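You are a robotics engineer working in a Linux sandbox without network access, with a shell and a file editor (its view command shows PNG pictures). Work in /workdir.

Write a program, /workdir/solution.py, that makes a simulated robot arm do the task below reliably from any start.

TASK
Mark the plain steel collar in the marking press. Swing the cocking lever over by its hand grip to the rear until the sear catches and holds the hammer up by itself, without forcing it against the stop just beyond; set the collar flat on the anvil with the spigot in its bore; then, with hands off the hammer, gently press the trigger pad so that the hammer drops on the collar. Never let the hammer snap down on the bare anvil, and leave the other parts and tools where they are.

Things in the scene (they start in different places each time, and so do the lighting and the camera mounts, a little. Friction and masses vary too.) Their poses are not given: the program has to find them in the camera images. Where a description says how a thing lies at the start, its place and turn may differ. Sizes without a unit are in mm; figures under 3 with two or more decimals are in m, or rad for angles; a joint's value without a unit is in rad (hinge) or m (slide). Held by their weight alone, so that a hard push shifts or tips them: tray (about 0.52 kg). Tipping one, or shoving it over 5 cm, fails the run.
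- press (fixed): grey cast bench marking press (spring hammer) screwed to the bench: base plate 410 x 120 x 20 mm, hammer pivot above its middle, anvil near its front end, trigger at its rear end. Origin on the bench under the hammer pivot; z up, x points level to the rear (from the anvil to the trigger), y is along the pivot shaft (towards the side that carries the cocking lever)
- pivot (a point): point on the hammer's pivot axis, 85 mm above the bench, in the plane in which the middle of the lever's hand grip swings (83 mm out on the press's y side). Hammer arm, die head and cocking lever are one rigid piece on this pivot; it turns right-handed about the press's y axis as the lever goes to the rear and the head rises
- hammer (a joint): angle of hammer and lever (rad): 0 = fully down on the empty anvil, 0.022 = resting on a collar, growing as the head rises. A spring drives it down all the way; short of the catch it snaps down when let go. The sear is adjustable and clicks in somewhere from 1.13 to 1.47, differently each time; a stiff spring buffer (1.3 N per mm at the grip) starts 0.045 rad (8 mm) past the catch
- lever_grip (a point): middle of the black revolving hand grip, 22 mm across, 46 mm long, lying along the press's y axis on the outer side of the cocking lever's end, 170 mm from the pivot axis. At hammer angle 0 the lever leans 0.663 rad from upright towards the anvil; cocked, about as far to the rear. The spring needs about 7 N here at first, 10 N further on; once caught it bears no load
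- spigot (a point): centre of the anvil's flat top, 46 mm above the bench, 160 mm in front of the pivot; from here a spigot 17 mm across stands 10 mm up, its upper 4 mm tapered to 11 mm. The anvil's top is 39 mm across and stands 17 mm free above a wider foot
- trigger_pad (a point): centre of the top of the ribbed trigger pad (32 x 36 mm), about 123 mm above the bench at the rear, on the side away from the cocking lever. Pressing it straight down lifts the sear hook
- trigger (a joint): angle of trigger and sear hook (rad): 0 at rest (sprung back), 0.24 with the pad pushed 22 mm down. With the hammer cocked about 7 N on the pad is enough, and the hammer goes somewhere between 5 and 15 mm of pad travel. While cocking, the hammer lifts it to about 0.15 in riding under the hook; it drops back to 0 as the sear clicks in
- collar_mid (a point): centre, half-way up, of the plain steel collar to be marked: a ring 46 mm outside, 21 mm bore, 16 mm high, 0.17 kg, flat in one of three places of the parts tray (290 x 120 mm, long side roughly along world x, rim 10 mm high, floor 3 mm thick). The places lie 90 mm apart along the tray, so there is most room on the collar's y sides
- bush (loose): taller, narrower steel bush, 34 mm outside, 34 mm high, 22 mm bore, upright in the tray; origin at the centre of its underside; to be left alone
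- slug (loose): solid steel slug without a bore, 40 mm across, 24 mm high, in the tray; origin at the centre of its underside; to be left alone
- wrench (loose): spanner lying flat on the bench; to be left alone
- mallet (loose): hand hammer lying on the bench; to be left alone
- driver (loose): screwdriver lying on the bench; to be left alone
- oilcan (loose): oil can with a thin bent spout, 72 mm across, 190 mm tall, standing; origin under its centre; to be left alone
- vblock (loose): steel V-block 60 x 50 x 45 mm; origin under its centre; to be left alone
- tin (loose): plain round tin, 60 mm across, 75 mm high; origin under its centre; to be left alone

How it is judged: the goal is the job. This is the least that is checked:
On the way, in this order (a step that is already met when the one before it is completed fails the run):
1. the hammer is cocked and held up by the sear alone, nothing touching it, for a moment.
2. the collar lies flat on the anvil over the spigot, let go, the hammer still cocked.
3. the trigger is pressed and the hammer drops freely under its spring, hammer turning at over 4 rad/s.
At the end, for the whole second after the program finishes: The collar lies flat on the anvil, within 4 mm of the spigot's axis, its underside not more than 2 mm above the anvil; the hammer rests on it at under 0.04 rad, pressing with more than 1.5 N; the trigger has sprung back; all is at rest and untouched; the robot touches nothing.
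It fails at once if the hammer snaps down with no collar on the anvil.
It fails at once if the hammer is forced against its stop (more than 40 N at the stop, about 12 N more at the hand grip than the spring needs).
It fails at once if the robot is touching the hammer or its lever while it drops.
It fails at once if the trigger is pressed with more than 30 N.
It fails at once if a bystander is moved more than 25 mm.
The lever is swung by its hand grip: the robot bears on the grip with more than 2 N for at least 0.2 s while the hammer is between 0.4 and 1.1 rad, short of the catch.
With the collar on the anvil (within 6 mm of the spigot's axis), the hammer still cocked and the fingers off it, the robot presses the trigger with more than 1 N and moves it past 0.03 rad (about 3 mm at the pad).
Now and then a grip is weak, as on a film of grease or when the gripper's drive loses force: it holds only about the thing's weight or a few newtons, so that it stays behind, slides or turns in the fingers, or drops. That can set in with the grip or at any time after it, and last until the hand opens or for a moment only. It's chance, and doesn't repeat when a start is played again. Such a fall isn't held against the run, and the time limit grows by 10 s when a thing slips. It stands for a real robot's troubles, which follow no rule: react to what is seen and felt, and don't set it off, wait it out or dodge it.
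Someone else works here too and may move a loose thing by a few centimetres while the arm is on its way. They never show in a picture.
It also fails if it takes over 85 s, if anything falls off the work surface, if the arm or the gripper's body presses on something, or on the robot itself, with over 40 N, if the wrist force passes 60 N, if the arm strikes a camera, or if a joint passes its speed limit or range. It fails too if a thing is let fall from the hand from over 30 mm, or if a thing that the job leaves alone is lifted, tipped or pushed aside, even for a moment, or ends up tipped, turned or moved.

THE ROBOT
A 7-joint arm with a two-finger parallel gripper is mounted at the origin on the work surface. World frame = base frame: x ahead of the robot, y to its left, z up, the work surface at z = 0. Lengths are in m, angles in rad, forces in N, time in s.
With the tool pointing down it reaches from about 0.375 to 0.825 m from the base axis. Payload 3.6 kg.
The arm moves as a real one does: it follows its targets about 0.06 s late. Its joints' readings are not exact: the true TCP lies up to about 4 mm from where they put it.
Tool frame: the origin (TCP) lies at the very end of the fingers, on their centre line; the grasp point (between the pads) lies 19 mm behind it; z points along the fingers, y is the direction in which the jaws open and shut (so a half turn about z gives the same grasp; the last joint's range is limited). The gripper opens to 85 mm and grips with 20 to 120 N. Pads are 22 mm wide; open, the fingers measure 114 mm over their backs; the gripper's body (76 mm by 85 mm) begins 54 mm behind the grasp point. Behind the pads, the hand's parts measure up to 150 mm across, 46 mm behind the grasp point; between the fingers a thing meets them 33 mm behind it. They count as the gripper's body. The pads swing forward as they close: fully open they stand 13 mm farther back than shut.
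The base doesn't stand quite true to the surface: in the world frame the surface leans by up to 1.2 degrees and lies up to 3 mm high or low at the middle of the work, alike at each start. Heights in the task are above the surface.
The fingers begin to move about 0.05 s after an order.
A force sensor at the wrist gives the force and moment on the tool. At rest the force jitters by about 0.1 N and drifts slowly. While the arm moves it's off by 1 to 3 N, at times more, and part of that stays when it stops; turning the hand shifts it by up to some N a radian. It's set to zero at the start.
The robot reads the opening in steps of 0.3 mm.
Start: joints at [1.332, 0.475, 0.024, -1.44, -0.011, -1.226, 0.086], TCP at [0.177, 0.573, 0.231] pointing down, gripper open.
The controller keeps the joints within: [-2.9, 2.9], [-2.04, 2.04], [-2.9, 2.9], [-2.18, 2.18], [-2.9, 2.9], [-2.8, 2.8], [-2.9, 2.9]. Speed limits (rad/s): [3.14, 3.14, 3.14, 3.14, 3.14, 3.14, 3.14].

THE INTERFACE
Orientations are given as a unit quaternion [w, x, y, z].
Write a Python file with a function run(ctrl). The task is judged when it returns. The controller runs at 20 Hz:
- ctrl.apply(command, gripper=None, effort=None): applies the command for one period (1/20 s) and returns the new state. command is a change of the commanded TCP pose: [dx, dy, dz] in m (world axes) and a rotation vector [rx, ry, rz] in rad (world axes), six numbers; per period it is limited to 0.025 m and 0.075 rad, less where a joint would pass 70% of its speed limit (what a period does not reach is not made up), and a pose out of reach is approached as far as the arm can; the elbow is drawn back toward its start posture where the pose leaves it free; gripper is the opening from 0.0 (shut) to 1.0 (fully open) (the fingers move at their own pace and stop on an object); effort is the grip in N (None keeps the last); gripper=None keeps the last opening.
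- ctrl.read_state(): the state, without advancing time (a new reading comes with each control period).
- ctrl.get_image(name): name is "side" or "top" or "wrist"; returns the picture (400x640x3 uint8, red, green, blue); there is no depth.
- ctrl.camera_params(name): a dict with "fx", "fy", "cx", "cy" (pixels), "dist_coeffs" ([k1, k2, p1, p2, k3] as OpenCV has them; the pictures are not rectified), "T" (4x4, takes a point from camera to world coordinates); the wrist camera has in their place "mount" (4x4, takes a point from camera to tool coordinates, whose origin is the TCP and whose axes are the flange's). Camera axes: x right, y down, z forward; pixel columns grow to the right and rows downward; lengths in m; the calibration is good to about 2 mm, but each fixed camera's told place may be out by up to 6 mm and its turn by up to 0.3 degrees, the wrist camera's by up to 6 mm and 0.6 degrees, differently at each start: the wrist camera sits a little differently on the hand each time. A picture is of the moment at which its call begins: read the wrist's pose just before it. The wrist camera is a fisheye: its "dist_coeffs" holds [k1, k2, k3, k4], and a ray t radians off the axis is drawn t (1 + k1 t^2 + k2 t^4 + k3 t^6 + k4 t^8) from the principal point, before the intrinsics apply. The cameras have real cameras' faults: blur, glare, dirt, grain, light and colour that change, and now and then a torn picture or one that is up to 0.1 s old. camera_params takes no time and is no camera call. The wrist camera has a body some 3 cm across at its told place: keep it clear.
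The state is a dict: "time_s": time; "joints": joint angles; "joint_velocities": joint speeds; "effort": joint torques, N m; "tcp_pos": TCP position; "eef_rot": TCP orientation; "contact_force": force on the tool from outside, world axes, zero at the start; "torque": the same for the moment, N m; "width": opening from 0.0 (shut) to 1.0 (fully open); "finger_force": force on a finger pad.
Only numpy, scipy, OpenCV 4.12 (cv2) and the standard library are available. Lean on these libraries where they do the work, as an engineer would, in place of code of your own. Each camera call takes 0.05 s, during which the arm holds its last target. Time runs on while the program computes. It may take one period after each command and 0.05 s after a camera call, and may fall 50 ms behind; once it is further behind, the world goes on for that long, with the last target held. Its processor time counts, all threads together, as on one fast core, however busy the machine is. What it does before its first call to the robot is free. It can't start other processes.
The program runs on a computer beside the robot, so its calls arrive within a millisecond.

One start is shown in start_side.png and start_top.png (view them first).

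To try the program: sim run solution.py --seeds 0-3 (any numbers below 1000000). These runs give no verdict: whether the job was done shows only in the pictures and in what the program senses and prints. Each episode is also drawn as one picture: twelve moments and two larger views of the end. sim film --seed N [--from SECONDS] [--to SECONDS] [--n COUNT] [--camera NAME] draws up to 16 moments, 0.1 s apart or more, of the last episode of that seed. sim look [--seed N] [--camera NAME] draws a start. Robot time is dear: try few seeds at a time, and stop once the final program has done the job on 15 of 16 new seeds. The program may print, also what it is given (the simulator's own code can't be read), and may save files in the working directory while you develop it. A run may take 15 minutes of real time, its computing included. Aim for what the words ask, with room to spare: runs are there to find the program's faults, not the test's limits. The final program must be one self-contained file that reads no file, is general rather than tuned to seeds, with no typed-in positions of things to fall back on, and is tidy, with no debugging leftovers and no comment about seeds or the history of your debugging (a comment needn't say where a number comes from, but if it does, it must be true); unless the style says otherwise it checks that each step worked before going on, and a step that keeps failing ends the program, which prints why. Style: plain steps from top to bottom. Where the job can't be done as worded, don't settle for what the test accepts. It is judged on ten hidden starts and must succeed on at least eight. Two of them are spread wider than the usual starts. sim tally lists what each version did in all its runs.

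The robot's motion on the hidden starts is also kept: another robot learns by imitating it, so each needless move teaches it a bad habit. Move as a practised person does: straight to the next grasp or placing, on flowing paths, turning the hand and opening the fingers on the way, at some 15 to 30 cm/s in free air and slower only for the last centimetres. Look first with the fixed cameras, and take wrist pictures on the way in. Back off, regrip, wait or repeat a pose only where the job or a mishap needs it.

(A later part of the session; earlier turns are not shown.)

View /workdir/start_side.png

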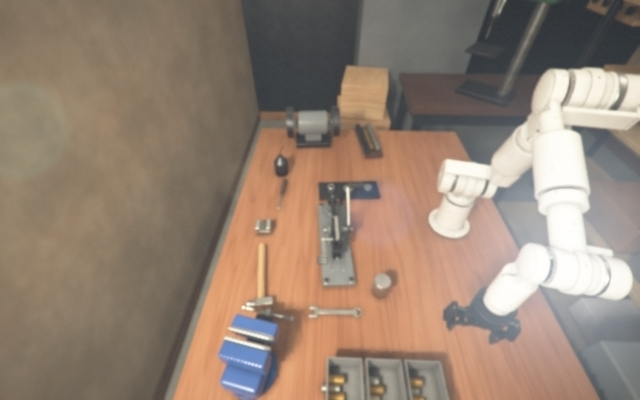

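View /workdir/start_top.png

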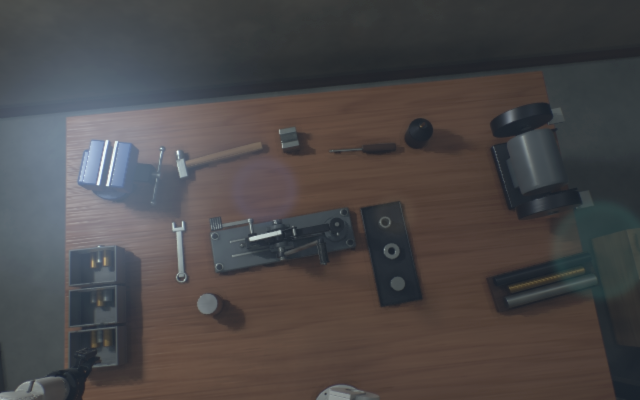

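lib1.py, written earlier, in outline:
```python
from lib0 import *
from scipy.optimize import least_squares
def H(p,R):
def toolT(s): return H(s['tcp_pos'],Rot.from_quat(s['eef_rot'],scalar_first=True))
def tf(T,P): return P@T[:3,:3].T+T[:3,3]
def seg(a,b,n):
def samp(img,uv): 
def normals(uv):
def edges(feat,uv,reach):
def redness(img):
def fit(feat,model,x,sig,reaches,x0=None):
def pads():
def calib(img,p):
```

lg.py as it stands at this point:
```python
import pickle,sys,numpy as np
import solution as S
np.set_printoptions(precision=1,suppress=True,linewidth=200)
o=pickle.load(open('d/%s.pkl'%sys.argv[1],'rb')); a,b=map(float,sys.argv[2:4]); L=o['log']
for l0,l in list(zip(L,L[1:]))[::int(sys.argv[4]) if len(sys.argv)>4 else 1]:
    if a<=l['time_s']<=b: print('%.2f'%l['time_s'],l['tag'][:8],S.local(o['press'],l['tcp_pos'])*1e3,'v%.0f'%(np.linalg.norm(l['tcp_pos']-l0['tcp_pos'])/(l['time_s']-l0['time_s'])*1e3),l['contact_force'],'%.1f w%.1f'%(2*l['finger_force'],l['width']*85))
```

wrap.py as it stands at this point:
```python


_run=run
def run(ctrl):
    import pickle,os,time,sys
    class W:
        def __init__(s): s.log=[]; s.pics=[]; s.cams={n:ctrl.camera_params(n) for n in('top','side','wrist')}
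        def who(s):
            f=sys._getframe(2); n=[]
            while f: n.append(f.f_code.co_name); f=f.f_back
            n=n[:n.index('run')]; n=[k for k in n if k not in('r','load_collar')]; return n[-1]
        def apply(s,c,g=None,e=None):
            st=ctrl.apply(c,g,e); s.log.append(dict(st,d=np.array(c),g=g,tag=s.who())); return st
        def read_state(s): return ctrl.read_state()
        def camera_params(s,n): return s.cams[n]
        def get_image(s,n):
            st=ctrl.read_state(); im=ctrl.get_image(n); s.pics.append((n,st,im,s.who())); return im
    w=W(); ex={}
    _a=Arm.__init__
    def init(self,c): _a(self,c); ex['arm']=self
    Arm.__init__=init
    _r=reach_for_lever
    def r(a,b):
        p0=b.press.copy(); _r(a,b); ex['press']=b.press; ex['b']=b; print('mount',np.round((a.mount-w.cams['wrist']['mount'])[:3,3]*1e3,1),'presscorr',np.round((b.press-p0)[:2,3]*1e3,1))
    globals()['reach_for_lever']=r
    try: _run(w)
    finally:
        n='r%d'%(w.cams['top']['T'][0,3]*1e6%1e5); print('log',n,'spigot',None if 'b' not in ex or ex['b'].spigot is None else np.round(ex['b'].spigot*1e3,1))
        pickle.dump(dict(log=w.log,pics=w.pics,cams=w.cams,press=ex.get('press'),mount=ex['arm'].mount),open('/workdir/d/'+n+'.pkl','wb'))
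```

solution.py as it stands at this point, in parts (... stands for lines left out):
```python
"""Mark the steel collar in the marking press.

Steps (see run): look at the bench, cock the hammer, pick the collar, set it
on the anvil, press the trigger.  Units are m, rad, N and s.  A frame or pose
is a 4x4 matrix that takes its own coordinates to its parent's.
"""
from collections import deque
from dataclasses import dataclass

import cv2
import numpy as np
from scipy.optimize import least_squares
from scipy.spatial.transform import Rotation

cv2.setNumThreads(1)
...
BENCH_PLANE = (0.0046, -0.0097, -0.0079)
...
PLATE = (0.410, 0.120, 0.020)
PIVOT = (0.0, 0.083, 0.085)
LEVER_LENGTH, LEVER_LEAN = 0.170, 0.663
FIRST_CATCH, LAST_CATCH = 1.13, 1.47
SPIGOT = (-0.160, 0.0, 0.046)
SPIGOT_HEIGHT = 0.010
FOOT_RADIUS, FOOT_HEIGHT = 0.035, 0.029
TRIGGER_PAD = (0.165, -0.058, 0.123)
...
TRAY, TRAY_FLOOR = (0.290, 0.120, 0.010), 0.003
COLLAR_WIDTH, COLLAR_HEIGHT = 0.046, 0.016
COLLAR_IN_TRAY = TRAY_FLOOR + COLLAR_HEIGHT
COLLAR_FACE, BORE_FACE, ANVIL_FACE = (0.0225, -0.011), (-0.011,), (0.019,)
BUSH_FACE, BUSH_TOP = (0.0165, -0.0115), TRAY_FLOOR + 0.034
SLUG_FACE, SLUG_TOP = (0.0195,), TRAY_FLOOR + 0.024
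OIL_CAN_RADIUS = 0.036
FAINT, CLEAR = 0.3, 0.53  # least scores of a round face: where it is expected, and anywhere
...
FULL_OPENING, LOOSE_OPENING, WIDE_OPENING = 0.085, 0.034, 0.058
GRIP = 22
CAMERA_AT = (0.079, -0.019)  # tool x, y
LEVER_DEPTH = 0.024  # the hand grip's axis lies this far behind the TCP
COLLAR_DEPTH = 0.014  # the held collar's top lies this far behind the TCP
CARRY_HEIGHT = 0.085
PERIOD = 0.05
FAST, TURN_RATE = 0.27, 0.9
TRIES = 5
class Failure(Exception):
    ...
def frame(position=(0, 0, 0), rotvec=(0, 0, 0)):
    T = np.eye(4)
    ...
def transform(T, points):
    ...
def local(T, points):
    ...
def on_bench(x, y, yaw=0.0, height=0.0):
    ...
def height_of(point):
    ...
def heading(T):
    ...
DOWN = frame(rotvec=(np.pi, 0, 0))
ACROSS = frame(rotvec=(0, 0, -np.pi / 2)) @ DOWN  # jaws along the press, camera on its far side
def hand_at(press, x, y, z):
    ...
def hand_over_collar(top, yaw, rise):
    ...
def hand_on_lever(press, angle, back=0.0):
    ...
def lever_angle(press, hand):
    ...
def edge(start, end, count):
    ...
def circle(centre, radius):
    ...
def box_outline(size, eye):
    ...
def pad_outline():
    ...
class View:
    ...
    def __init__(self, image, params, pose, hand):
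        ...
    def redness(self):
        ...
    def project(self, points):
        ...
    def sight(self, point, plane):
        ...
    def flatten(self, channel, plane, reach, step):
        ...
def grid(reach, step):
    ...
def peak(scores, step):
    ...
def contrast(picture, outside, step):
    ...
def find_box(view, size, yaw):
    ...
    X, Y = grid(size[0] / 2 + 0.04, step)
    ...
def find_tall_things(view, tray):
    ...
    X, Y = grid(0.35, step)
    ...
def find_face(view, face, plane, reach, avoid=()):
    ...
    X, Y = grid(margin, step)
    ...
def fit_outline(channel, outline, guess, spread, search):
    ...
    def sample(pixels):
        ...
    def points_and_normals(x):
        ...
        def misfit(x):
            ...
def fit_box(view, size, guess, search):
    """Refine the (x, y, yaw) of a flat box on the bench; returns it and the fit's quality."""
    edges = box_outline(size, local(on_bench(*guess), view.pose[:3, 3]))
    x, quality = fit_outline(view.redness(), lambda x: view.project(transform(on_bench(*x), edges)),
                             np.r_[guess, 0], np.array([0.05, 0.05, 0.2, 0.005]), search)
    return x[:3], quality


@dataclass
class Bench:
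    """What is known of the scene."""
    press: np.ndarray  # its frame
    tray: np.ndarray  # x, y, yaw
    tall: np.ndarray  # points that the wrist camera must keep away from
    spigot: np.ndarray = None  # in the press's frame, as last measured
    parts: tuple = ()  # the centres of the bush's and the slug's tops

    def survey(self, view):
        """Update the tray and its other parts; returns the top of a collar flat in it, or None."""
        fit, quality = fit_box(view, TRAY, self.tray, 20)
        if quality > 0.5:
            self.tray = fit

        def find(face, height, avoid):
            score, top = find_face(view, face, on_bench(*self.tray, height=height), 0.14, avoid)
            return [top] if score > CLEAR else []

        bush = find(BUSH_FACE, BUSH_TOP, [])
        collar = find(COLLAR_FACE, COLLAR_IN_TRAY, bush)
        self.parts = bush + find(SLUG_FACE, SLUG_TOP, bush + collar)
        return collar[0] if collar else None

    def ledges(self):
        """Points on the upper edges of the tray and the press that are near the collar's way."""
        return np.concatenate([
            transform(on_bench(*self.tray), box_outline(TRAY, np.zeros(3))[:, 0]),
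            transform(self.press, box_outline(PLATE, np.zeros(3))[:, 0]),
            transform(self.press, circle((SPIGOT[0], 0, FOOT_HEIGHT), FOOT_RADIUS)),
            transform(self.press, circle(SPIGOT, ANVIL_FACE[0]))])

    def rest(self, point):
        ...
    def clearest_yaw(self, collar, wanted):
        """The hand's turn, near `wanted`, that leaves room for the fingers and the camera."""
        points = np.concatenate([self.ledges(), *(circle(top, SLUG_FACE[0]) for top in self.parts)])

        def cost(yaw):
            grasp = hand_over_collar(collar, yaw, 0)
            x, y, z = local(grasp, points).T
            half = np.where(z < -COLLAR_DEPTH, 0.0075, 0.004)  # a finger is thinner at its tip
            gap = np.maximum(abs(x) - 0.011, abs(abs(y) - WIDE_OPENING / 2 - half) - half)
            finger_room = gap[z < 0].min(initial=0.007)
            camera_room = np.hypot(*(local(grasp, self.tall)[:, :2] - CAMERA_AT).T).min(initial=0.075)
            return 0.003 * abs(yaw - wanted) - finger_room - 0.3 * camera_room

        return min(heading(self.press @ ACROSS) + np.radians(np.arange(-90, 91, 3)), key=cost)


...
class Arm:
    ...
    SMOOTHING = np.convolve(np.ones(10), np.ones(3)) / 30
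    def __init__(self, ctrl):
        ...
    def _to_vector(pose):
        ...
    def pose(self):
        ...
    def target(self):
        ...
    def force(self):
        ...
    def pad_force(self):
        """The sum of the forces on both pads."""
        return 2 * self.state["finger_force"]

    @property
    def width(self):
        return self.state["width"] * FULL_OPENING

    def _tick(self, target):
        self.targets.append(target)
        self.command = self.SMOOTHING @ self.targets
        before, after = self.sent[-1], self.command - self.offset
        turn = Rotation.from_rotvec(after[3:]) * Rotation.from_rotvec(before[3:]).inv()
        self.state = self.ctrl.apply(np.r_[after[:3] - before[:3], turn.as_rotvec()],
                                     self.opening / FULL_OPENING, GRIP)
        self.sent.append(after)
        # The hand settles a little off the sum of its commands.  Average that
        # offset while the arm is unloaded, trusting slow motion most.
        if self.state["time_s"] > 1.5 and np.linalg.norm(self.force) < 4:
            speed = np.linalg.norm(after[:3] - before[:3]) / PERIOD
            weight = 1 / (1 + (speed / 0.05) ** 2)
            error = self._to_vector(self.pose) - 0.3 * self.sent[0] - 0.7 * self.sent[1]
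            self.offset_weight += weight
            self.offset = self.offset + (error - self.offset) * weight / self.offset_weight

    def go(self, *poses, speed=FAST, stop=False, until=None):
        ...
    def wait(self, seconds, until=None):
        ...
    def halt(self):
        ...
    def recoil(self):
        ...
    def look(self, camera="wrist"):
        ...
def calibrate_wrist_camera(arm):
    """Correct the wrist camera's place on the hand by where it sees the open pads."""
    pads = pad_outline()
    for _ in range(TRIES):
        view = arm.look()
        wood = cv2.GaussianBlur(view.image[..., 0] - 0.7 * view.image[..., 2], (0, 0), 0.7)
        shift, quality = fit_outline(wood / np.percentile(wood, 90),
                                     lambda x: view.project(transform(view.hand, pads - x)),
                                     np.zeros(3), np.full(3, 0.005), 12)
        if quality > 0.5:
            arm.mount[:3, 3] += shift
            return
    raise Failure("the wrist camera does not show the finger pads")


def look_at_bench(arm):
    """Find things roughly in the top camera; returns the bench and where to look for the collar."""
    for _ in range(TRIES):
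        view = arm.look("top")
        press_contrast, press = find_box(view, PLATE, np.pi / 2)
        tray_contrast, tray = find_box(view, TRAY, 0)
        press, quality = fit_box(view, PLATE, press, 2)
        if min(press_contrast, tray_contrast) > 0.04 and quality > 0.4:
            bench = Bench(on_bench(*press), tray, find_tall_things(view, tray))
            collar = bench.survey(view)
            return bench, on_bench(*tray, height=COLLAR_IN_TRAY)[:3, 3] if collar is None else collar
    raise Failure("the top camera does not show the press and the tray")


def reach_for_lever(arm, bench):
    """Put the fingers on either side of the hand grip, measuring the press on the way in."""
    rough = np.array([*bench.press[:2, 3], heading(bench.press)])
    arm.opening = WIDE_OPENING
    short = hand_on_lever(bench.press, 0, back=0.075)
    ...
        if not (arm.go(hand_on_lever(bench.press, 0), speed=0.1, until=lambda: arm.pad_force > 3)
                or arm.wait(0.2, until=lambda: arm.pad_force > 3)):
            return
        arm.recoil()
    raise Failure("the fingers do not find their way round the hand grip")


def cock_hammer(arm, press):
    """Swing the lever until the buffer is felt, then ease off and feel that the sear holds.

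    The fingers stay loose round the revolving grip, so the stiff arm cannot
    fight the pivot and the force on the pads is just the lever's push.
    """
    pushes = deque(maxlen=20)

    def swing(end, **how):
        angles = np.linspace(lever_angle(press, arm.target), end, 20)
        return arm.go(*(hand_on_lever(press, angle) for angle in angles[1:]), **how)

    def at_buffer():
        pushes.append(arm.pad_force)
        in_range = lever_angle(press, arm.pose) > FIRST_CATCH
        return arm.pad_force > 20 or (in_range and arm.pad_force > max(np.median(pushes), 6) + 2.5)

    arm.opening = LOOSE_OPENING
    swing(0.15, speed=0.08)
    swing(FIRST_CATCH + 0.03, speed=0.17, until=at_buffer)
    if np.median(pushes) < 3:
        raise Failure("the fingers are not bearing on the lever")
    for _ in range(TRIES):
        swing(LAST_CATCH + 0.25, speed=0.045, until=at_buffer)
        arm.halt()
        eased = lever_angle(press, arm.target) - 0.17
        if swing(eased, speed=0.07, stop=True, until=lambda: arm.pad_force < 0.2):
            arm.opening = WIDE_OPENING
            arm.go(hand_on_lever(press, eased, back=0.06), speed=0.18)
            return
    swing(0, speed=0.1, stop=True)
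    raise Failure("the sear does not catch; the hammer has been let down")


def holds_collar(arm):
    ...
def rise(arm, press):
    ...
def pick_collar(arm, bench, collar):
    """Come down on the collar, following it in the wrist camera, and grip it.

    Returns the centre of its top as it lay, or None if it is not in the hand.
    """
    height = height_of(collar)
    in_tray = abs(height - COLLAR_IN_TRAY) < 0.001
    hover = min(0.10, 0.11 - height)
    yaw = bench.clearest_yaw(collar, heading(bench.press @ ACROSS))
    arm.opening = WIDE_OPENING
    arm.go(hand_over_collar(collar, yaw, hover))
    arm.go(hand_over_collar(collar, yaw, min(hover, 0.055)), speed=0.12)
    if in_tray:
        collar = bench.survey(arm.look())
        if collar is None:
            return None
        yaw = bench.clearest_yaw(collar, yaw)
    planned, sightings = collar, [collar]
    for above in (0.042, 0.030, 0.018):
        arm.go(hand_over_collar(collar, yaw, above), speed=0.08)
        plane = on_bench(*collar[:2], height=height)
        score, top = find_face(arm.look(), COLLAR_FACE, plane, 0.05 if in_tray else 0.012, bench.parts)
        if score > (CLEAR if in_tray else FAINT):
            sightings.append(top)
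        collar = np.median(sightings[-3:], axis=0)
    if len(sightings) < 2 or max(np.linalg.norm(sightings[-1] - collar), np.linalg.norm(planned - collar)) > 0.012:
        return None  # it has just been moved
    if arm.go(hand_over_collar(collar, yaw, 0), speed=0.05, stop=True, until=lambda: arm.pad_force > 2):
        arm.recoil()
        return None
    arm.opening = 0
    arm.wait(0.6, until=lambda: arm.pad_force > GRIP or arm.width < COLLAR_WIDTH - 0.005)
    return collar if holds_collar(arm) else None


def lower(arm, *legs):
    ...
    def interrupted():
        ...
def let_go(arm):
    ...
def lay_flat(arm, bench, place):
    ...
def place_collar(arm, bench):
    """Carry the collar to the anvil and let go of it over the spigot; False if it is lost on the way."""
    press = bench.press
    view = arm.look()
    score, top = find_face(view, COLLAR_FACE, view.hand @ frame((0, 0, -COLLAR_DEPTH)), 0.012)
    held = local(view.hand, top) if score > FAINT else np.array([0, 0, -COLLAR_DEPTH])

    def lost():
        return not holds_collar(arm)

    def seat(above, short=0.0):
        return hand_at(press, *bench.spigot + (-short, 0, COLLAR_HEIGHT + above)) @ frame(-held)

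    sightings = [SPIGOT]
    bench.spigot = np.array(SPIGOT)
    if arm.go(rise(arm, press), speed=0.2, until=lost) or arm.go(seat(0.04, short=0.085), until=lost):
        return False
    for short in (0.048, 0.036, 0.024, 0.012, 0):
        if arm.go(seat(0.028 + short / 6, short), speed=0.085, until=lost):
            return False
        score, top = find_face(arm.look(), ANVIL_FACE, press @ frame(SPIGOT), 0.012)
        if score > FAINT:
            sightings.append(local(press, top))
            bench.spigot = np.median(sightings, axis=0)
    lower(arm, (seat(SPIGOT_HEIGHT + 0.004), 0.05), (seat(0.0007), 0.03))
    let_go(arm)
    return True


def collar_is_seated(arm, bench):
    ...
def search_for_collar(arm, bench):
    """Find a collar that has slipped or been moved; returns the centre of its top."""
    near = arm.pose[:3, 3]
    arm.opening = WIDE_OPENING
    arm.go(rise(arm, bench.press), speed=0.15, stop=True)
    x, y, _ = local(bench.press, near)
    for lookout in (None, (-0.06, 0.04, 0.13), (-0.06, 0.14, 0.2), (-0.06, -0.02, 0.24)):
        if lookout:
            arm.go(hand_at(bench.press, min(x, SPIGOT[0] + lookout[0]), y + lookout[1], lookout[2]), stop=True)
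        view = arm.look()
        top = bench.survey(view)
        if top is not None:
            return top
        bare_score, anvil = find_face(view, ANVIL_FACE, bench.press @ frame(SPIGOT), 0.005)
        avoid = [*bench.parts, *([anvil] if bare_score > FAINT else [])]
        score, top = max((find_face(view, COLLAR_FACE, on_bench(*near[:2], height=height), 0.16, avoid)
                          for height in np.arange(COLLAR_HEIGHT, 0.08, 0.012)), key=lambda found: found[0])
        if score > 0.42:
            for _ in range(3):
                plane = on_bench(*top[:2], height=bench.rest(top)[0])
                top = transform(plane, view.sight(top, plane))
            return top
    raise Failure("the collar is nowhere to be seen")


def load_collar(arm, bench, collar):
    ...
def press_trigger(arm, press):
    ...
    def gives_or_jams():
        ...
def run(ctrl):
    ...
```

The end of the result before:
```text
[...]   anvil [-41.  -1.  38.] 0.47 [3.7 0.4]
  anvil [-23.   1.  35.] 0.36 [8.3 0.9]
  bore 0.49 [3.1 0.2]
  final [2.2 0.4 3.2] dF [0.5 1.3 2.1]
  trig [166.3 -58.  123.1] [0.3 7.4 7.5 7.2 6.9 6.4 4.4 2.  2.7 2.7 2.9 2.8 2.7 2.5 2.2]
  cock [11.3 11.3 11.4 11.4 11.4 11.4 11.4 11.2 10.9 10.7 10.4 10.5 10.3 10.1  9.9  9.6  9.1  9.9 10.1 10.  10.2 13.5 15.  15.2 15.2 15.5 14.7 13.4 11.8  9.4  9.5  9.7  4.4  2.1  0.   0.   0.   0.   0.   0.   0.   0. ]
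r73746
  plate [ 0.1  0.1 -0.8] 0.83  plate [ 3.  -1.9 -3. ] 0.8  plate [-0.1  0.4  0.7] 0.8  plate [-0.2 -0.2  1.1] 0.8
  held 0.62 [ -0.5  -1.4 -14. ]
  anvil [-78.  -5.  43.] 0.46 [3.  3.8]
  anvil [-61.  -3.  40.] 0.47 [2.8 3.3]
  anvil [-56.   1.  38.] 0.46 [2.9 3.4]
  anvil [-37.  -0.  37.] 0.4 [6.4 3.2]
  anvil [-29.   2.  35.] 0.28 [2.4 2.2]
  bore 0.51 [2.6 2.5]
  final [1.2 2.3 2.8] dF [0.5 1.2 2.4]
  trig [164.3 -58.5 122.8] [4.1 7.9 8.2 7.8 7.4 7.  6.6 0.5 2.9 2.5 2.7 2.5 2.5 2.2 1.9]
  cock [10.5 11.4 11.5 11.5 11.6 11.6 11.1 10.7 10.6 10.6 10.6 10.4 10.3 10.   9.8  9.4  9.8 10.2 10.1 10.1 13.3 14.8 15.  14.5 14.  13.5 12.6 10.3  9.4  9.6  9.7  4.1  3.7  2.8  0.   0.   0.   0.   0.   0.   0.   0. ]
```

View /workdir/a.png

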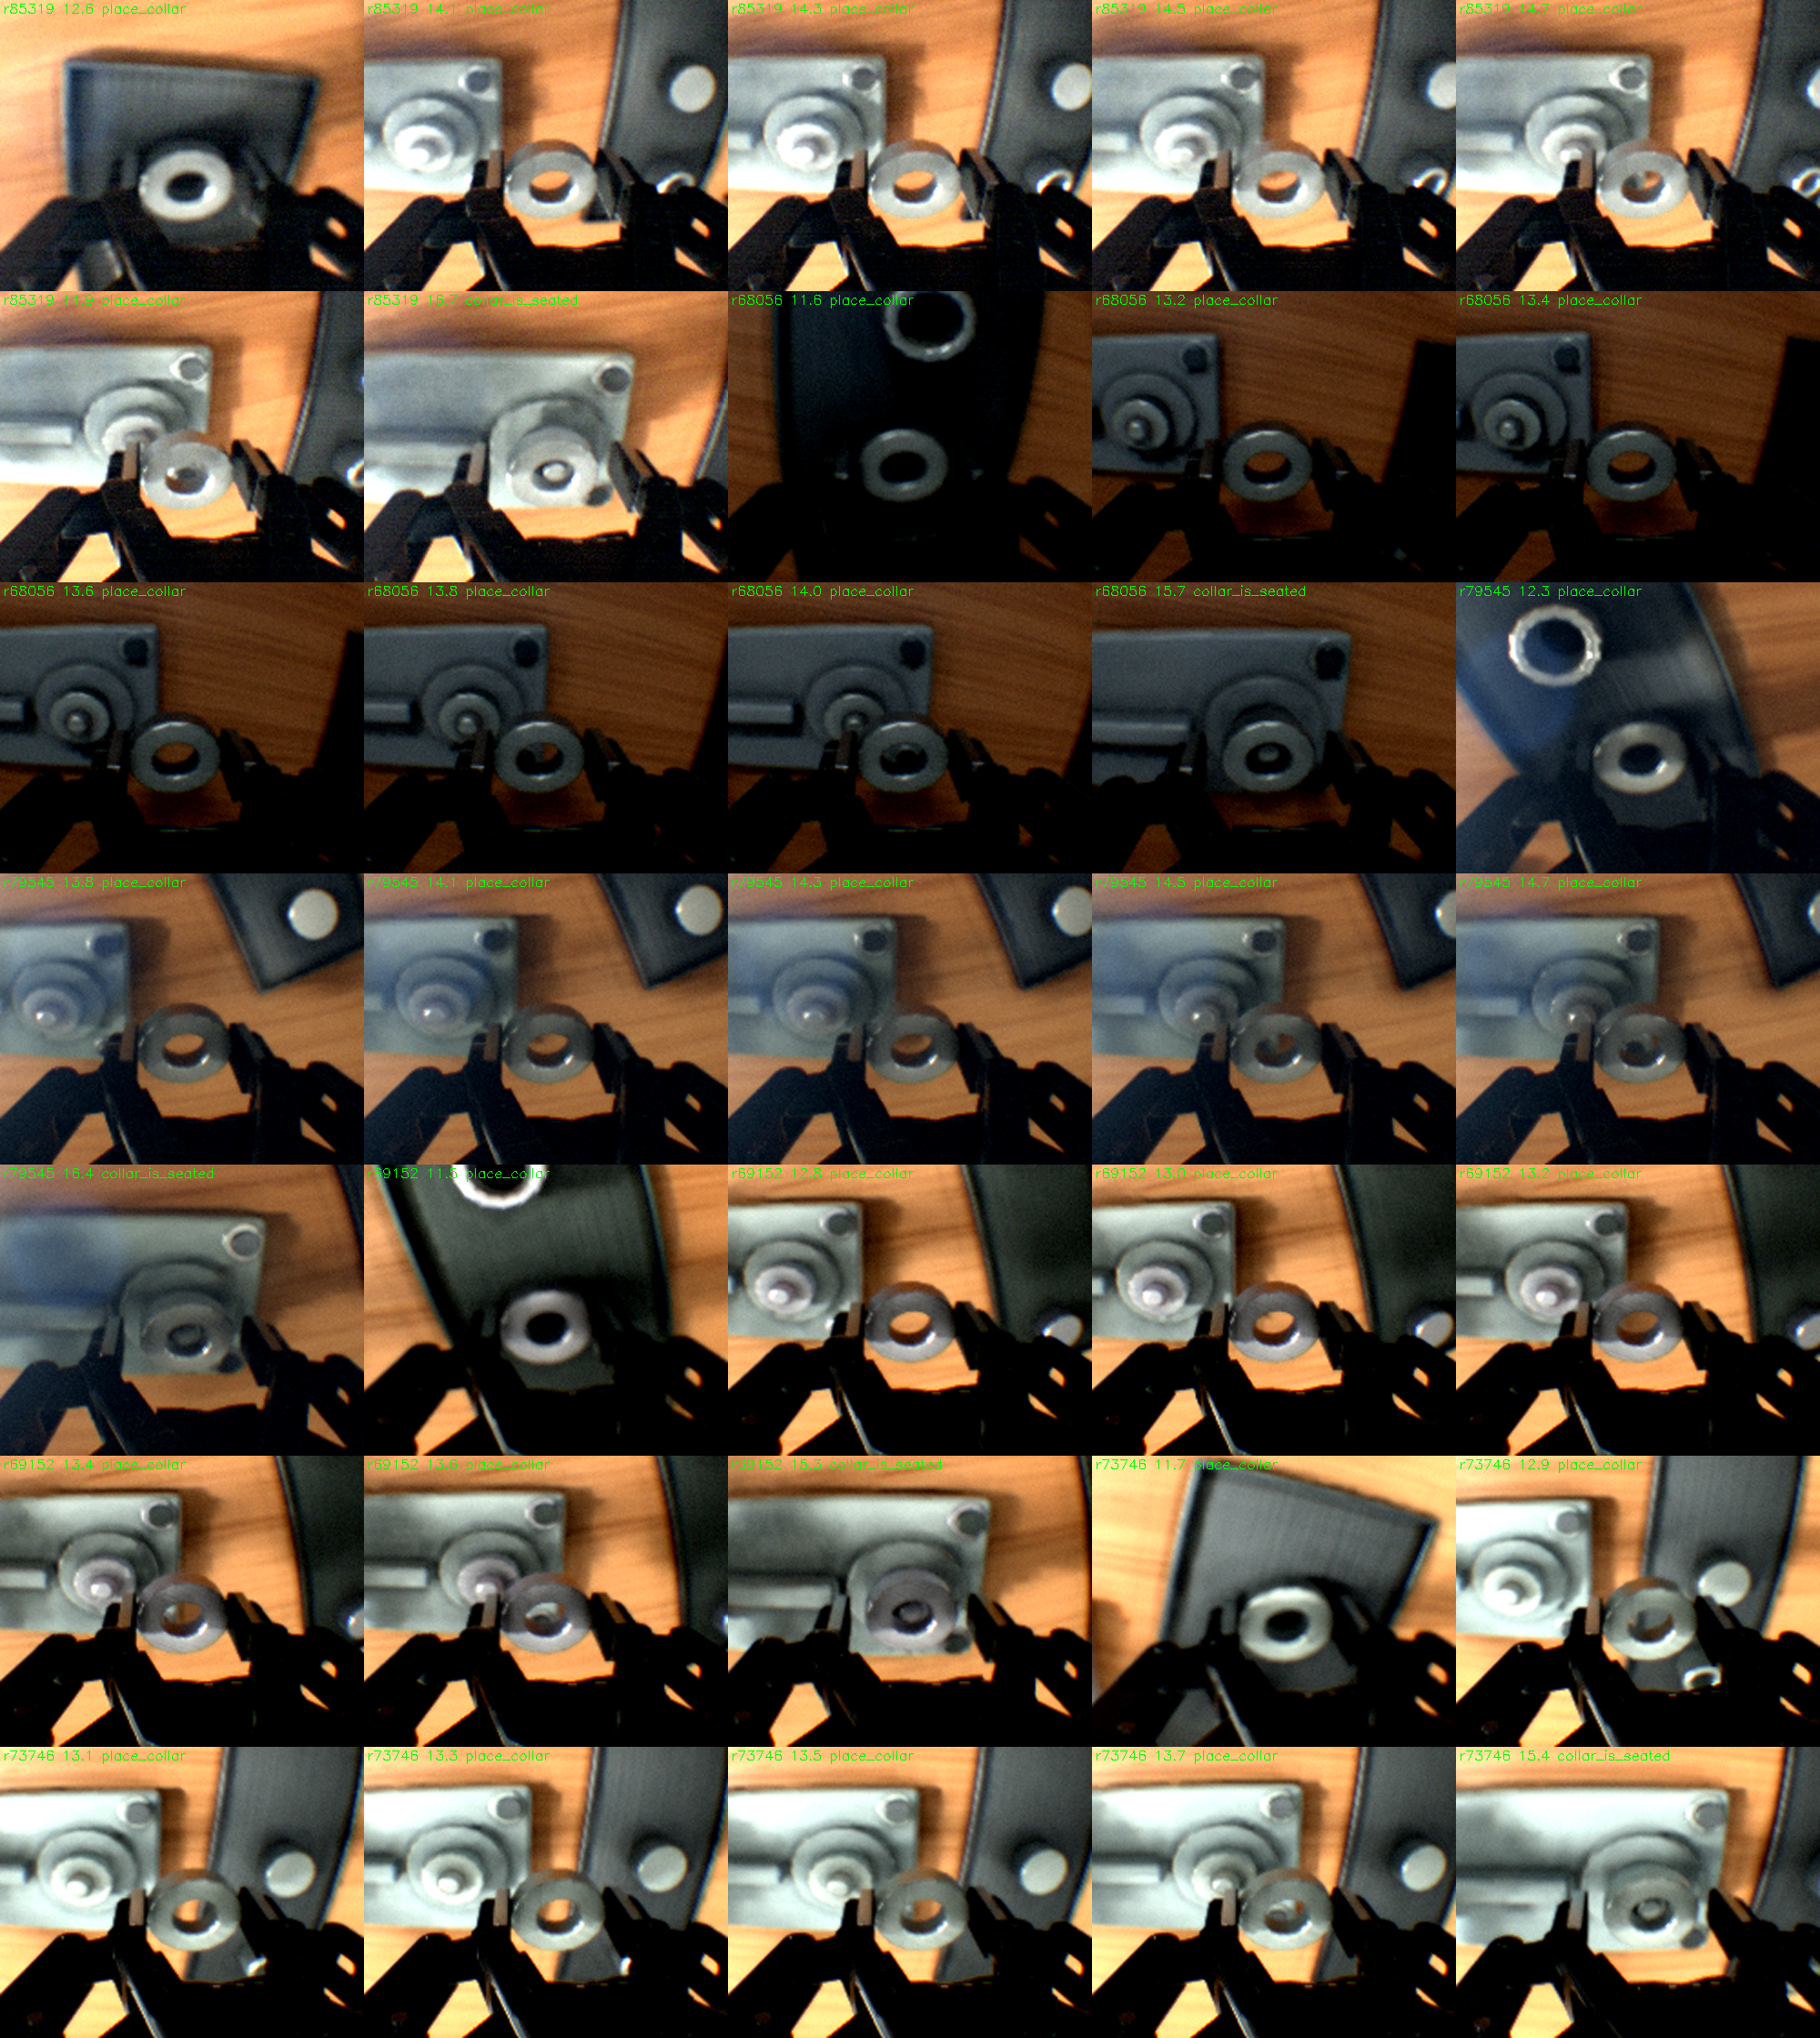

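```bash
cd /workdir; cat > t.py <<'E'
import pickle,cv2,numpy as np,solution as S,glob,sys
from lib1 import toolT
np.set_printoptions(precision=1,suppress=True,linewidth=220)
for n in 'r85319 r68056 r79545 r69152 r73746'.split():
    o=pickle.load(open('d/%s.pkl'%n,'rb')); print(n)
    w=[w for w in o['pics'] if w[3]=='place_collar'][0]; G=toolT(w[1]); pl=S.on_bench(*G[:2,3],height=.019)
    for w in [x for x in o['pics'] if x[3]=='pick_collar']+[w]:
        T=toolT(w[1]); V=S.View(w[2],o['cams'][w[0]],T@o['mount'],T); s,p=S.find_face(V,S.COLLAR_FACE,pl,.05); print('  ',round(w[1]['time_s'],2),S.local(G,T[:3,3])*1e3,round(s,2),S.local(G,p)*1e3)
E
python3 t.py; python3 lg.py r85319 9 13 1
```

```text
r85319
   10.86 [ -21.5   -9.2 -100.3] 0.7 [ -6.4   2.5 -14.3]
   11.06 [ -9.4  -1.5 -80.7] 0.61 [  4.4   4.3 -14.3]
   11.26 [ -6.    2.5 -62.2] 0.71 [ -6.5   3.3 -14.3]
   11.46 [ -3.2   1.5 -47.4] 0.62 [ -2.3   2.1 -14.3]
   12.61 [0. 0. 0.] 0.63 [ -6.3  -1.1 -14.3]
r68056
   9.67 [-10.2 -27.9 -99.8] 0.72 [  0.8   4.  -13.9]
   9.97 [ -4.4 -14.3 -66.5] 0.76 [ -1.2   0.8 -13.9]
   10.17 [ -6.5  -4.1 -53.3] 0.73 [ -1.2   1.  -13.9]
   10.37 [ -1.8  -2.4 -42. ] 0.75 [ -1.3   1.  -13.9]
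   11.57 [0. 0. 0.] 0.63 [ -1.2  -0.5 -13.9]
r79545
   10.47 [-14.5  -5.9 -99.8] 0.74 [ -0.2   0.7 -14.1]
   10.67 [ -0.8  -1.3 -80.5] 0.73 [ -0.1   0.6 -14.1]
   10.87 [  3.1   1.7 -62.9] 0.72 [ -0.1   0.6 -14.1]
   11.07 [  2.4   0.6 -47. ] 0.71 [ -0.1   0.7 -14.1]
   12.27 [0. 0. 0.] 0.61 [  0.2  -1.  -14.1]
r69152
   9.7 [ -20.3   -9.6 -101.2] 0.77 [ -0.2   0.9 -13.8]
   9.95 [ -9.9  -1.7 -73.3] 0.76 [ -0.2   1.2 -13.8]
   10.15 [ -6.8   3.6 -57.7] 0.67 [  5.   -1.4 -13.8]
   10.35 [ -2.8   1.3 -44.4] 0.75 [ -0.1   1.4 -13.8]
   11.5 [0. 0. 0.] 0.66 [ -0.1  -1.3 -13.8]
r73746
   9.88 [  -9.5  -18.6 -101.3] 0.69 [ -0.4  -0.5 -14.2]
   10.12 [  2.3  -8.3 -73.4] 0.68 [ -0.6  -0.3 -14.2]
   10.32 [  2.7  -1.  -58.6] 0.67 [ -0.6  -0.2 -14.2]
   10.53 [  1.7  -1.8 -44.4] 0.68 [ -0.5   0.  -14.2]
   11.68 [0. 0. 0.] 0.66 [ -0.7  -1.5 -14.2]
9.01 go [ 23.6  83.2 252.7] v272 [ 4.9 -6.9  0.9] 0.0 w57.9
9.06 go [ 10.1  83.4 253.6] v271 [ 3.4 -7.6  0.3] 0.0 w57.9
9.11 go [ -3.4  83.6 254.4] v270 [ 3.6 -7.2 -0.2] 0.0 w57.9
9.16 go [-16.8  83.9 255.3] v270 [ 5.2 -6.8  0.1] 0.0 w57.9
9.21 go [-30.3  84.1 256.2] v269 [ 3.5 -8.  -1.5] 0.0 w57.9
9.26 go [-43.7  84.4 257. ] v270 [ 5.  -6.8  0.2] 0.0 w57.9
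9.31 go [-57.2  84.6 257.9] v270 [ 4.4 -7.6 -0.9] 0.0 w57.9
9.36 pick_col [-70.7  84.9 258.6] v270 [ 5.4 -6.   0.7] 0.0 w57.9
9.41 pick_col [-84.2  85.9 258.4] v272 [ 4.1 -7.1  2.2] 0.0 w57.9
9.46 pick_col [-97.6  87.1 257.7] v269 [ 4.4 -7.5  0.4] 0.0 w57.9
9.51 pick_col [-110.9   87.   257.8] v266 [ 2.7 -6.7  0.2] 0.0 w57.9
9.56 pick_col [-124.2   84.7  257.3] v269 [ 5.  -7.   0.1] 0.0 w57.9
9.61 pick_col [-137.2   82.   255.5] v269 [ 5.8 -8.4  2. ] 0.0 w57.9
9.66 pick_col [-148.3   78.3  252.9] v239 [ 4.9 -8.4  1.1] 0.0 w57.9
9.71 pick_col [-158.    73.5  249.4] v228 [ 3.8 -6.7 -0.4] 0.0 w57.9
9.76 pick_col [-168.2   68.   245.2] v246 [ 5.  -6.6  0.5] 0.0 w57.9
9.81 pick_col [-178.3   61.8  240.2] v256 [ 3.8 -7.6  0.1] 0.0 w57.9
9.86 pick_col [-187.    54.6  234.5] v254 [ 3.6 -7.2  0.2] 0.0 w57.9
9.91 pick_col [-195.5   46.9  228.2] v262 [ 4.1 -5.9 -0.8] 0.0 w57.9
9.96 pick_col [-203.8   38.8  221.7] v265 [ 3.5 -6.6 -1. ] 0.0 w57.9
10.01 pick_col [-212.    30.7  215.1] v266 [ 3.7 -5.4 -1.6] 0.0 w57.9
10.06 pick_col [-220.4   22.6  208.6] v267 [ 5.  -5.4 -0.1] 0.0 w57.9
10.11 pick_col [-228.8   14.5  202.1] v267 [ 5.1 -7.3 -0.5] 0.0 w57.9
10.16 pick_col [-237.2    6.5  195.6] v267 [ 3.9 -5.5 -1.4] 0.0 w57.9
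10.21 pick_col [-245.6   -1.6  189.1] v267 [ 3.5 -5.9 -0.2] 0.0 w57.9
10.26 pick_col [-254.    -9.7  182.7] v267 [ 3.2 -6.4 -1. ] 0.0 w57.9
10.31 pick_col [-262.4  -17.8  176.2] v267 [ 4.4 -7.6  0.1] 0.0 w57.9
10.36 pick_col [-270.6  -25.9  169.6] v265 [ 4.7 -7.7 -0.3] 0.0 w57.9
10.41 pick_col [-278.7  -34.1  163.1] v264 [ 3.5 -6.   0.4] 0.0 w57.9
10.46 pick_col [-287.   -42.2  156.6] v266 [ 5.  -6.4 -1.1] 0.0 w57.9
10.51 pick_col [-295.4  -50.4  150.1] v269 [ 4.8 -7.6  0.5] 0.0 w57.9
10.56 pick_col [-304.   -58.7  143.6] v272 [ 5.4 -6.9  0. ] 0.0 w57.9
10.61 pick_col [-312.6  -67.2  137.1] v275 [ 5.2 -8.  -0.1] 0.0 w57.9
10.66 pick_col [-321.   -75.4  130.6] v268 [ 5.8 -8.1  0.6] 0.0 w57.9
10.71 pick_col [-329.1  -83.4  124.1] v261 [ 7.2 -9.6  0.3] 0.0 w57.9
10.76 pick_col [-336.   -89.8  117.6] v229 [ 4.  -8.1  1.2] 0.0 w57.9
10.81 pick_col [-341.9  -95.4  111.2] v207 [ 4.3 -8.4  0.2] 0.0 w57.9
10.86 pick_col [-346.9  -99.8  104.9] v184 [ 4.4 -8.  -0.3] 0.0 w57.9
10.96 pick_col [-351.5 -102.6   96.3] v101 [-1.6 -2.   2.8] 0.0 w57.9
11.01 pick_col [-353.1 -107.7   92.3] v133 [ 4.9 -7.2  1.3] 0.0 w57.9
11.06 pick_col [-354.6 -112.    85.3] v167 [ 6.2 -6.8  0.3] 0.0 w57.9
11.16 pick_col [-356.9 -111.6   75.8] v98 [ 4.  -6.2 -0. ] 0.0 w57.9
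11.21 pick_col [-358.6 -113.2   72.3] v85 [ 4.  -6.5  0.3] 0.0 w57.9
11.26 pick_col [-358.6 -115.4   66.9] v116 [ 4.3 -7.5 -0.1] 0.0 w57.9
11.36 pick_col [-358.1 -117.6   60.7] v66 [ 4.4 -6.8  1. ] 0.0 w57.9
11.41 pick_col [-358.1 -118.    57.4] v66 [ 5.2 -7.7 -0.1] 0.0 w57.9
11.46 pick_col [-357.7 -118.3   52.1] v107 [ 5.2 -7.3 -0.8] 0.0 w57.9
11.56 pick_col [-357.  -118.    45.4] v68 [ 4.4 -6.7  0.8] 0.0 w57.9
11.61 pick_col [-357.4 -118.8   42.7] v57 [ 4.3 -7.2  0.8] 0.0 w57.9
11.66 pick_col [-357.4 -119.4   38.4] v87 [ 5.  -7.4  0.4] 0.0 w57.9
11.71 pick_col [-357.2 -119.5   34.3] v83 [ 4.8 -7.   0.1] 0.0 w57.9
11.76 pick_col [-357.1 -119.6   30.4] v76 [ 4.7 -7.3  0.4] 0.0 w57.9
11.81 pick_col [-357.  -119.8   26.9] v71 [ 4.5 -7.   0.1] 0.0 w57.9
11.86 pick_col [-357.  -119.8   23.6] v67 [ 4.2 -7.2  0.1] 0.0 w57.9
11.91 pick_col [-356.9 -119.8   20.4] v63 [ 5.4 -6.8  0.3] 0.0 w57.9
11.96 pick_col [-356.7 -119.7   17.5] v59 [ 5.4 -6.9 -0.5] 0.0 w57.9
12.01 pick_col [-356.6 -119.7   14.9] v52 [ 4.6 -7.2 -0.7] 0.0 w57.9
12.06 pick_col [-356.5 -119.9   12.7] v45 [ 4.7 -6.3 -0.5] 0.0 w57.9
12.11 pick_col [-356.3 -120.2   10.8] v37 [ 4.9 -6.8  0.1] 0.0 w57.9
12.16 pick_col [-356.2 -120.6    9.3] v31 [ 4.9 -6.6 -0.5] 0.0 w57.9
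12.21 pick_col [-356.2 -120.9    8. ] v26 [ 4.7 -7.   0.1] 0.0 w57.9
12.26 pick_col [-356.1 -121.1    7. ] v21 [ 4.5 -6.1 -0.1] 0.0 w57.9
12.31 pick_col [-356.  -121.3    6.3] v16 [ 4.6 -6.6 -0. ] 0.0 w57.9
12.36 pick_col [-356.  -121.4    5.8] v10 [ 4.7 -6.4 -0.1] 0.0 w57.9
12.41 pick_col [-356.  -121.4    5.5] v5 [ 4.3 -6.5 -0. ] 0.0 w57.9
12.46 pick_col [-356.  -121.5    5.3] v4 [ 4.4 -6.5  0.1] 0.0 w57.9
12.51 pick_col [-356.  -121.4    5.1] v5 [ 4.8 -6.3 -0. ] 0.0 w57.9
12.56 pick_col [-356.2 -121.5    4.9] v6 [ 4.9 -6.4  0.5] 0.6 w52.3
12.61 pick_col [-356.3 -121.7    4.7] v6 [ 6.5 -3.6 10.7] 25.0 w45.1
12.71 place_co [-356.3 -121.7    4.9] v2 [ 5.4 -6.2 10.6] 46.4 w44.3
12.76 place_co [-356.3 -121.7    4.9] v0 [ 5.3 -6.1 10.4] 46.3 w44.3
12.81 place_co [-356.3 -121.7    4.9] v1 [ 5.1 -6.5  5.6] 45.6 w44.3
12.86 place_co [-356.  -121.5    5.2] v9 [ 5.1 -7.2 -2.3] 44.8 w44.3
12.91 place_co [-355.3 -120.4    7.1] v44 [ 4.6 -6.8 -2.7] 44.8 w44.3
12.96 place_co [-355.1 -119.7   10.8] v77 [ 5.3 -7.2 -1.6] 44.8 w44.3
```

```bash
cd /workdir; python3 - <<'E'
s=open('solution.py').read()
def rep(a,b,n=1):
    global s
    assert s.count(a)==n,(a,s.count(a)); s=s.replace(a,b)
rep("from dataclasses import dataclass\n","from dataclasses import dataclass, field\nfrom itertools import combinations\n")
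rep('''@dataclass
class Bench''','''def consensus(sightings):
    """The mean of the two sightings that agree best, and whether they agree well.

    Sightings from old or torn pictures scatter, while sound ones coincide.
    """
    if len(sightings) < 2:
        return np.array(sightings[-1]), False
    a, b = min(combinations(np.array(sightings), 2), key=lambda pair: np.linalg.norm(pair[0][:2] - pair[1][:2]))
    return (a + b) / 2, np.linalg.norm(a[:2] - b[:2]) < 0.0015


@dataclass
class Bench''')
rep("parts: tuple = ()  # the centres of the bush's and the slug's tops","parts: dict = field(default_factory=dict)  # the centres of the bush's and the slug's tops")
a=s.index("        def find(face, height, avoid):"); b=s.index("    def ledges")
s=s[:a]+'''        def find(face, height, *avoid):
            return find_face(view, face, on_bench(*self.tray, height=height), 0.14, avoid)

        bush_score, bush = find(BUSH_FACE, BUSH_TOP)
        collar_score, collar = find(COLLAR_FACE, COLLAR_IN_TRAY)
        if np.linalg.norm((bush - collar)[:2]) < 0.025:  # one ring cannot be both
            if bush_score > collar_score:
                collar_score, collar = find(COLLAR_FACE, COLLAR_IN_TRAY, bush)
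            else:
                bush_score = 0
        slug_score, slug = find(SLUG_FACE, SLUG_TOP, bush, collar)
        for name, score, top in (("bush", bush_score, bush), ("slug", slug_score, slug)):
            if score > CLEAR:
                self.parts[name] = top
        return collar if collar_score > CLEAR else None

'''+s[b:]
rep("for top in self.parts)]","for top in self.parts.values())]")
rep("avoid = [*bench.parts,","avoid = [*bench.parts.values(),")
rep('''if self.state["time_s"] > 1.5 and np.linalg.norm(self.force) < 4:''','''if self.state["time_s"] > 1.5 and self.pad_force < 0.2:''')
a=s.index("    for _ in range(TRIES):\n        fits = []"); b=s.index("def cock_hammer")
s=s[:a]+'''    for _ in range(TRIES):
        fits, agreed = [], False
        for back in (0.075, 0.055, 0.04, 0.025):
            arm.go(hand_on_lever(bench.press, 0, back if fits else 0.075), speed=0.13)
            fit, quality = fit_box(arm.look(), PLATE, rough, 14)
            if quality > 0.45:
                fits.append(fit)
                place, agreed = consensus(fits)
                bench.press = on_bench(*place)
        if not agreed and len(fits) < 3:
            continue
        if not (arm.go(hand_on_lever(bench.press, 0), speed=0.1, until=touched) or arm.wait(0.2, until=touched)):
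            return
        arm.recoil()
    raise Failure("the fingers do not find their way round the hand grip")


'''+s[b:]
s=s.replace("until=touched","until=arm.touches")
rep("until=lambda: arm.pad_force > 2)","until=arm.touches)")
rep('''    def _tick(self''','''    def touches(self):
        return self.pad_force > 2

    def _tick(self''')
a=s.index("    hover = min(0.10"); b=s.index("    if arm.go(hand_over_collar(collar, yaw, 0), speed=0.05")
s=s[:a]+'''    hover = CARRY_HEIGHT + COLLAR_DEPTH - height
    yaw = bench.clearest_yaw(collar, heading(bench.press @ ACROSS))
    arm.opening = WIDE_OPENING
    arm.go(hand_over_collar(collar, yaw, hover))
    arm.go(hand_over_collar(collar, yaw, min(hover, 0.055)), speed=0.12)
    if in_tray:
        collar = bench.survey(arm.look())
        if collar is None:
            return None
        yaw = bench.clearest_yaw(collar, yaw)
    sightings, descent = [collar], [0.042, 0.030, 0.018]
    for _ in range(3 * TRIES):
        arm.go(hand_over_collar(collar, yaw, min(hover, descent.pop(0) if descent else 0.018)), speed=0.08)
        view = arm.look()
        score, top = find_face(view, COLLAR_FACE, on_bench(*collar[:2], height=height),
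                               0.055 if in_tray else 0.012, bench.parts.values())
        if score < (CLEAR if in_tray else FAINT):
            continue
        if np.linalg.norm(top - collar) > 0.015:  # it has been moved
            bench.survey(view)
            yaw = bench.clearest_yaw(top, yaw)
            sightings, descent = [], [0.042, 0.030, 0.018]
        sightings.append(top)
        collar, agreed = consensus(sightings)
        if agreed and not descent:
            break
    else:
        return None
'''+s[b:]
a=s.index("    sightings = [SPIGOT]"); b=s.index("    lower(arm, (seat(SPIGOT")
s=s[:a]+'''    if arm.go(rise(arm, press), speed=0.2, until=lost) or arm.go(seat(0.04, short=0.09), until=lost):
        return False
    sightings = []
    for short in (0.054, 0.041, 0.028, 0.015):
        if arm.go(seat(0.028 + short / 6, short), speed=0.085, until=lost):
            return False
        score, top = find_face(arm.look(), ANVIL_FACE, press @ frame(SPIGOT), 0.012)
        if score > FAINT:
            sightings.append(local(press, top))
            bench.spigot, _ = consensus(sightings)
    if arm.go(seat(0.028), speed=0.07, until=lost):
        return False
'''+s[b:]
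rep("spigot: np.ndarray = None  # in","spigot: tuple = SPIGOT  # in")
rep("*bench.spigot + (-short, 0, COLLAR_HEIGHT + above))","*np.add(bench.spigot, (-short, 0, COLLAR_HEIGHT + above)))")
open('solution.py','w').write(s)
w=open('wrap.py').read().replace("np.round(ex['b'].spigot*1e3,1)","np.round(np.array(ex['b'].spigot)*1e3,1)")
open('wrap.py','w').write(w)
w=w.replace("            st=ctrl.apply(c,g,e);","""            if 'press' in ex and s.who()=='place_collar' and not hasattr(s,'n'):
                X=DROPS[int(s.cams['top']['T'][0,3]*1e6%1e5)]; p=local(ex['press'],ctrl.read_state()['tcp_pos'])
                if p[0]>X and p[2]>.05: s.n=4; print('forced drop at',np.round(p*1e3))
            if getattr(s,'n',0)>0: s.n-=1; g=.6
            st=ctrl.apply(c,g,e);""")
w="\nDROPS={85319:-.30,68056:-.26,79545:-.225,69152:-.195,73746:-.175,77906:9}"+w
open('wrapdrop.py','w').write(w)
E
cat solution.py wrapdrop.py > dev.py; sim run dev.py --seeds 0,1,2,4,5,105 | grep -v drawn
```

```text
seed 0: ran (26.82 s, 0.17 s of it while the program computed)
  peaks (forces smoothed over 0.04 s; joint_speed as a share of its limit): {'wrist_N': 15.3, 'joint_speed': 0.47}
  printed:
    mount [ 6.  -1.5  1.1] presscorr [-0.1  5.1]
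    forced drop at [-292.  -45.   89.]
    The collar is not on the anvil yet; looking for it again.
    The collar is marked.
    log r85319 spigot [-158.2    1.2   46. ]
seed 1: ran (27.67 s, 0.28 s of it while the program computed)
  peaks (forces smoothed over 0.04 s; joint_speed as a share of its limit): {'wrist_N': 16.54, 'joint_speed': 0.36}
  printed:
    mount [ 5.9  4.5 -1.2] presscorr [ 6.7 -5.7]
    forced drop at [-258.    4.   89.]
    The collar is not on the anvil yet; looking for it again.
    The collar is marked.
    log r68056 spigot [-155.9    2.1   46. ]
seed 2: ran (29.5 s, 0.15 s of it while the program computed)
  peaks (forces smoothed over 0.04 s; joint_speed as a share of its limit): {'wrist_N': 16.92, 'joint_speed': 0.45}
  printed:
    mount [ 7.7 -0.4 -1.8] presscorr [-3.8  0.3]
    forced drop at [-223.    0.   86.]
    The collar is not on the anvil yet; looking for it again.
    The collar is not on the anvil yet; looking for it again.
    The collar is marked.
    log r79545 spigot [-1.545e+02  1.000e-01  4.600e+01]
seed 4: ran (26.8 s, 0.15 s of it while the program computed)
  peaks (forces smoothed over 0.04 s; joint_speed as a share of its limit): {'wrist_N': 17.99, 'joint_speed': 0.44}
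  printed:
    mount [ 1.8  0.2 -5.5] presscorr [6.1 6.1]
    forced drop at [-192.    2.   84.]
    The collar is not on the anvil yet; looking for it again.
    The collar is marked.
    log r69152 spigot [-156.9    1.5   46. ]
seed 5: ran (20.07 s, 0.17 s of it while the program computed)
  peaks (forces smoothed over 0.04 s; joint_speed as a share of its limit): {'wrist_N': 16.64, 'joint_speed': 0.42}
  printed:
    mount [-0.7 -1.  -5. ] presscorr [2.9 5.2]
    The collar is marked.
    log r77906 spigot [-157.4   -0.4   46. ]
seed 105: ran (19.49 s, 0.14 s of it while the program computed)
  peaks (forces smoothed over 0.04 s; joint_speed as a share of its limit): {'wrist_N': 17.14, 'joint_speed': 0.49}
  printed:
    mount [ 1.2 -4.9  0.9] presscorr [-4.9 -4.3]
    forced drop at [-172.    4.   79.]
    The collar is marked.
    log r73746 spigot [-155.2    2.9   46. ]
6 run
```

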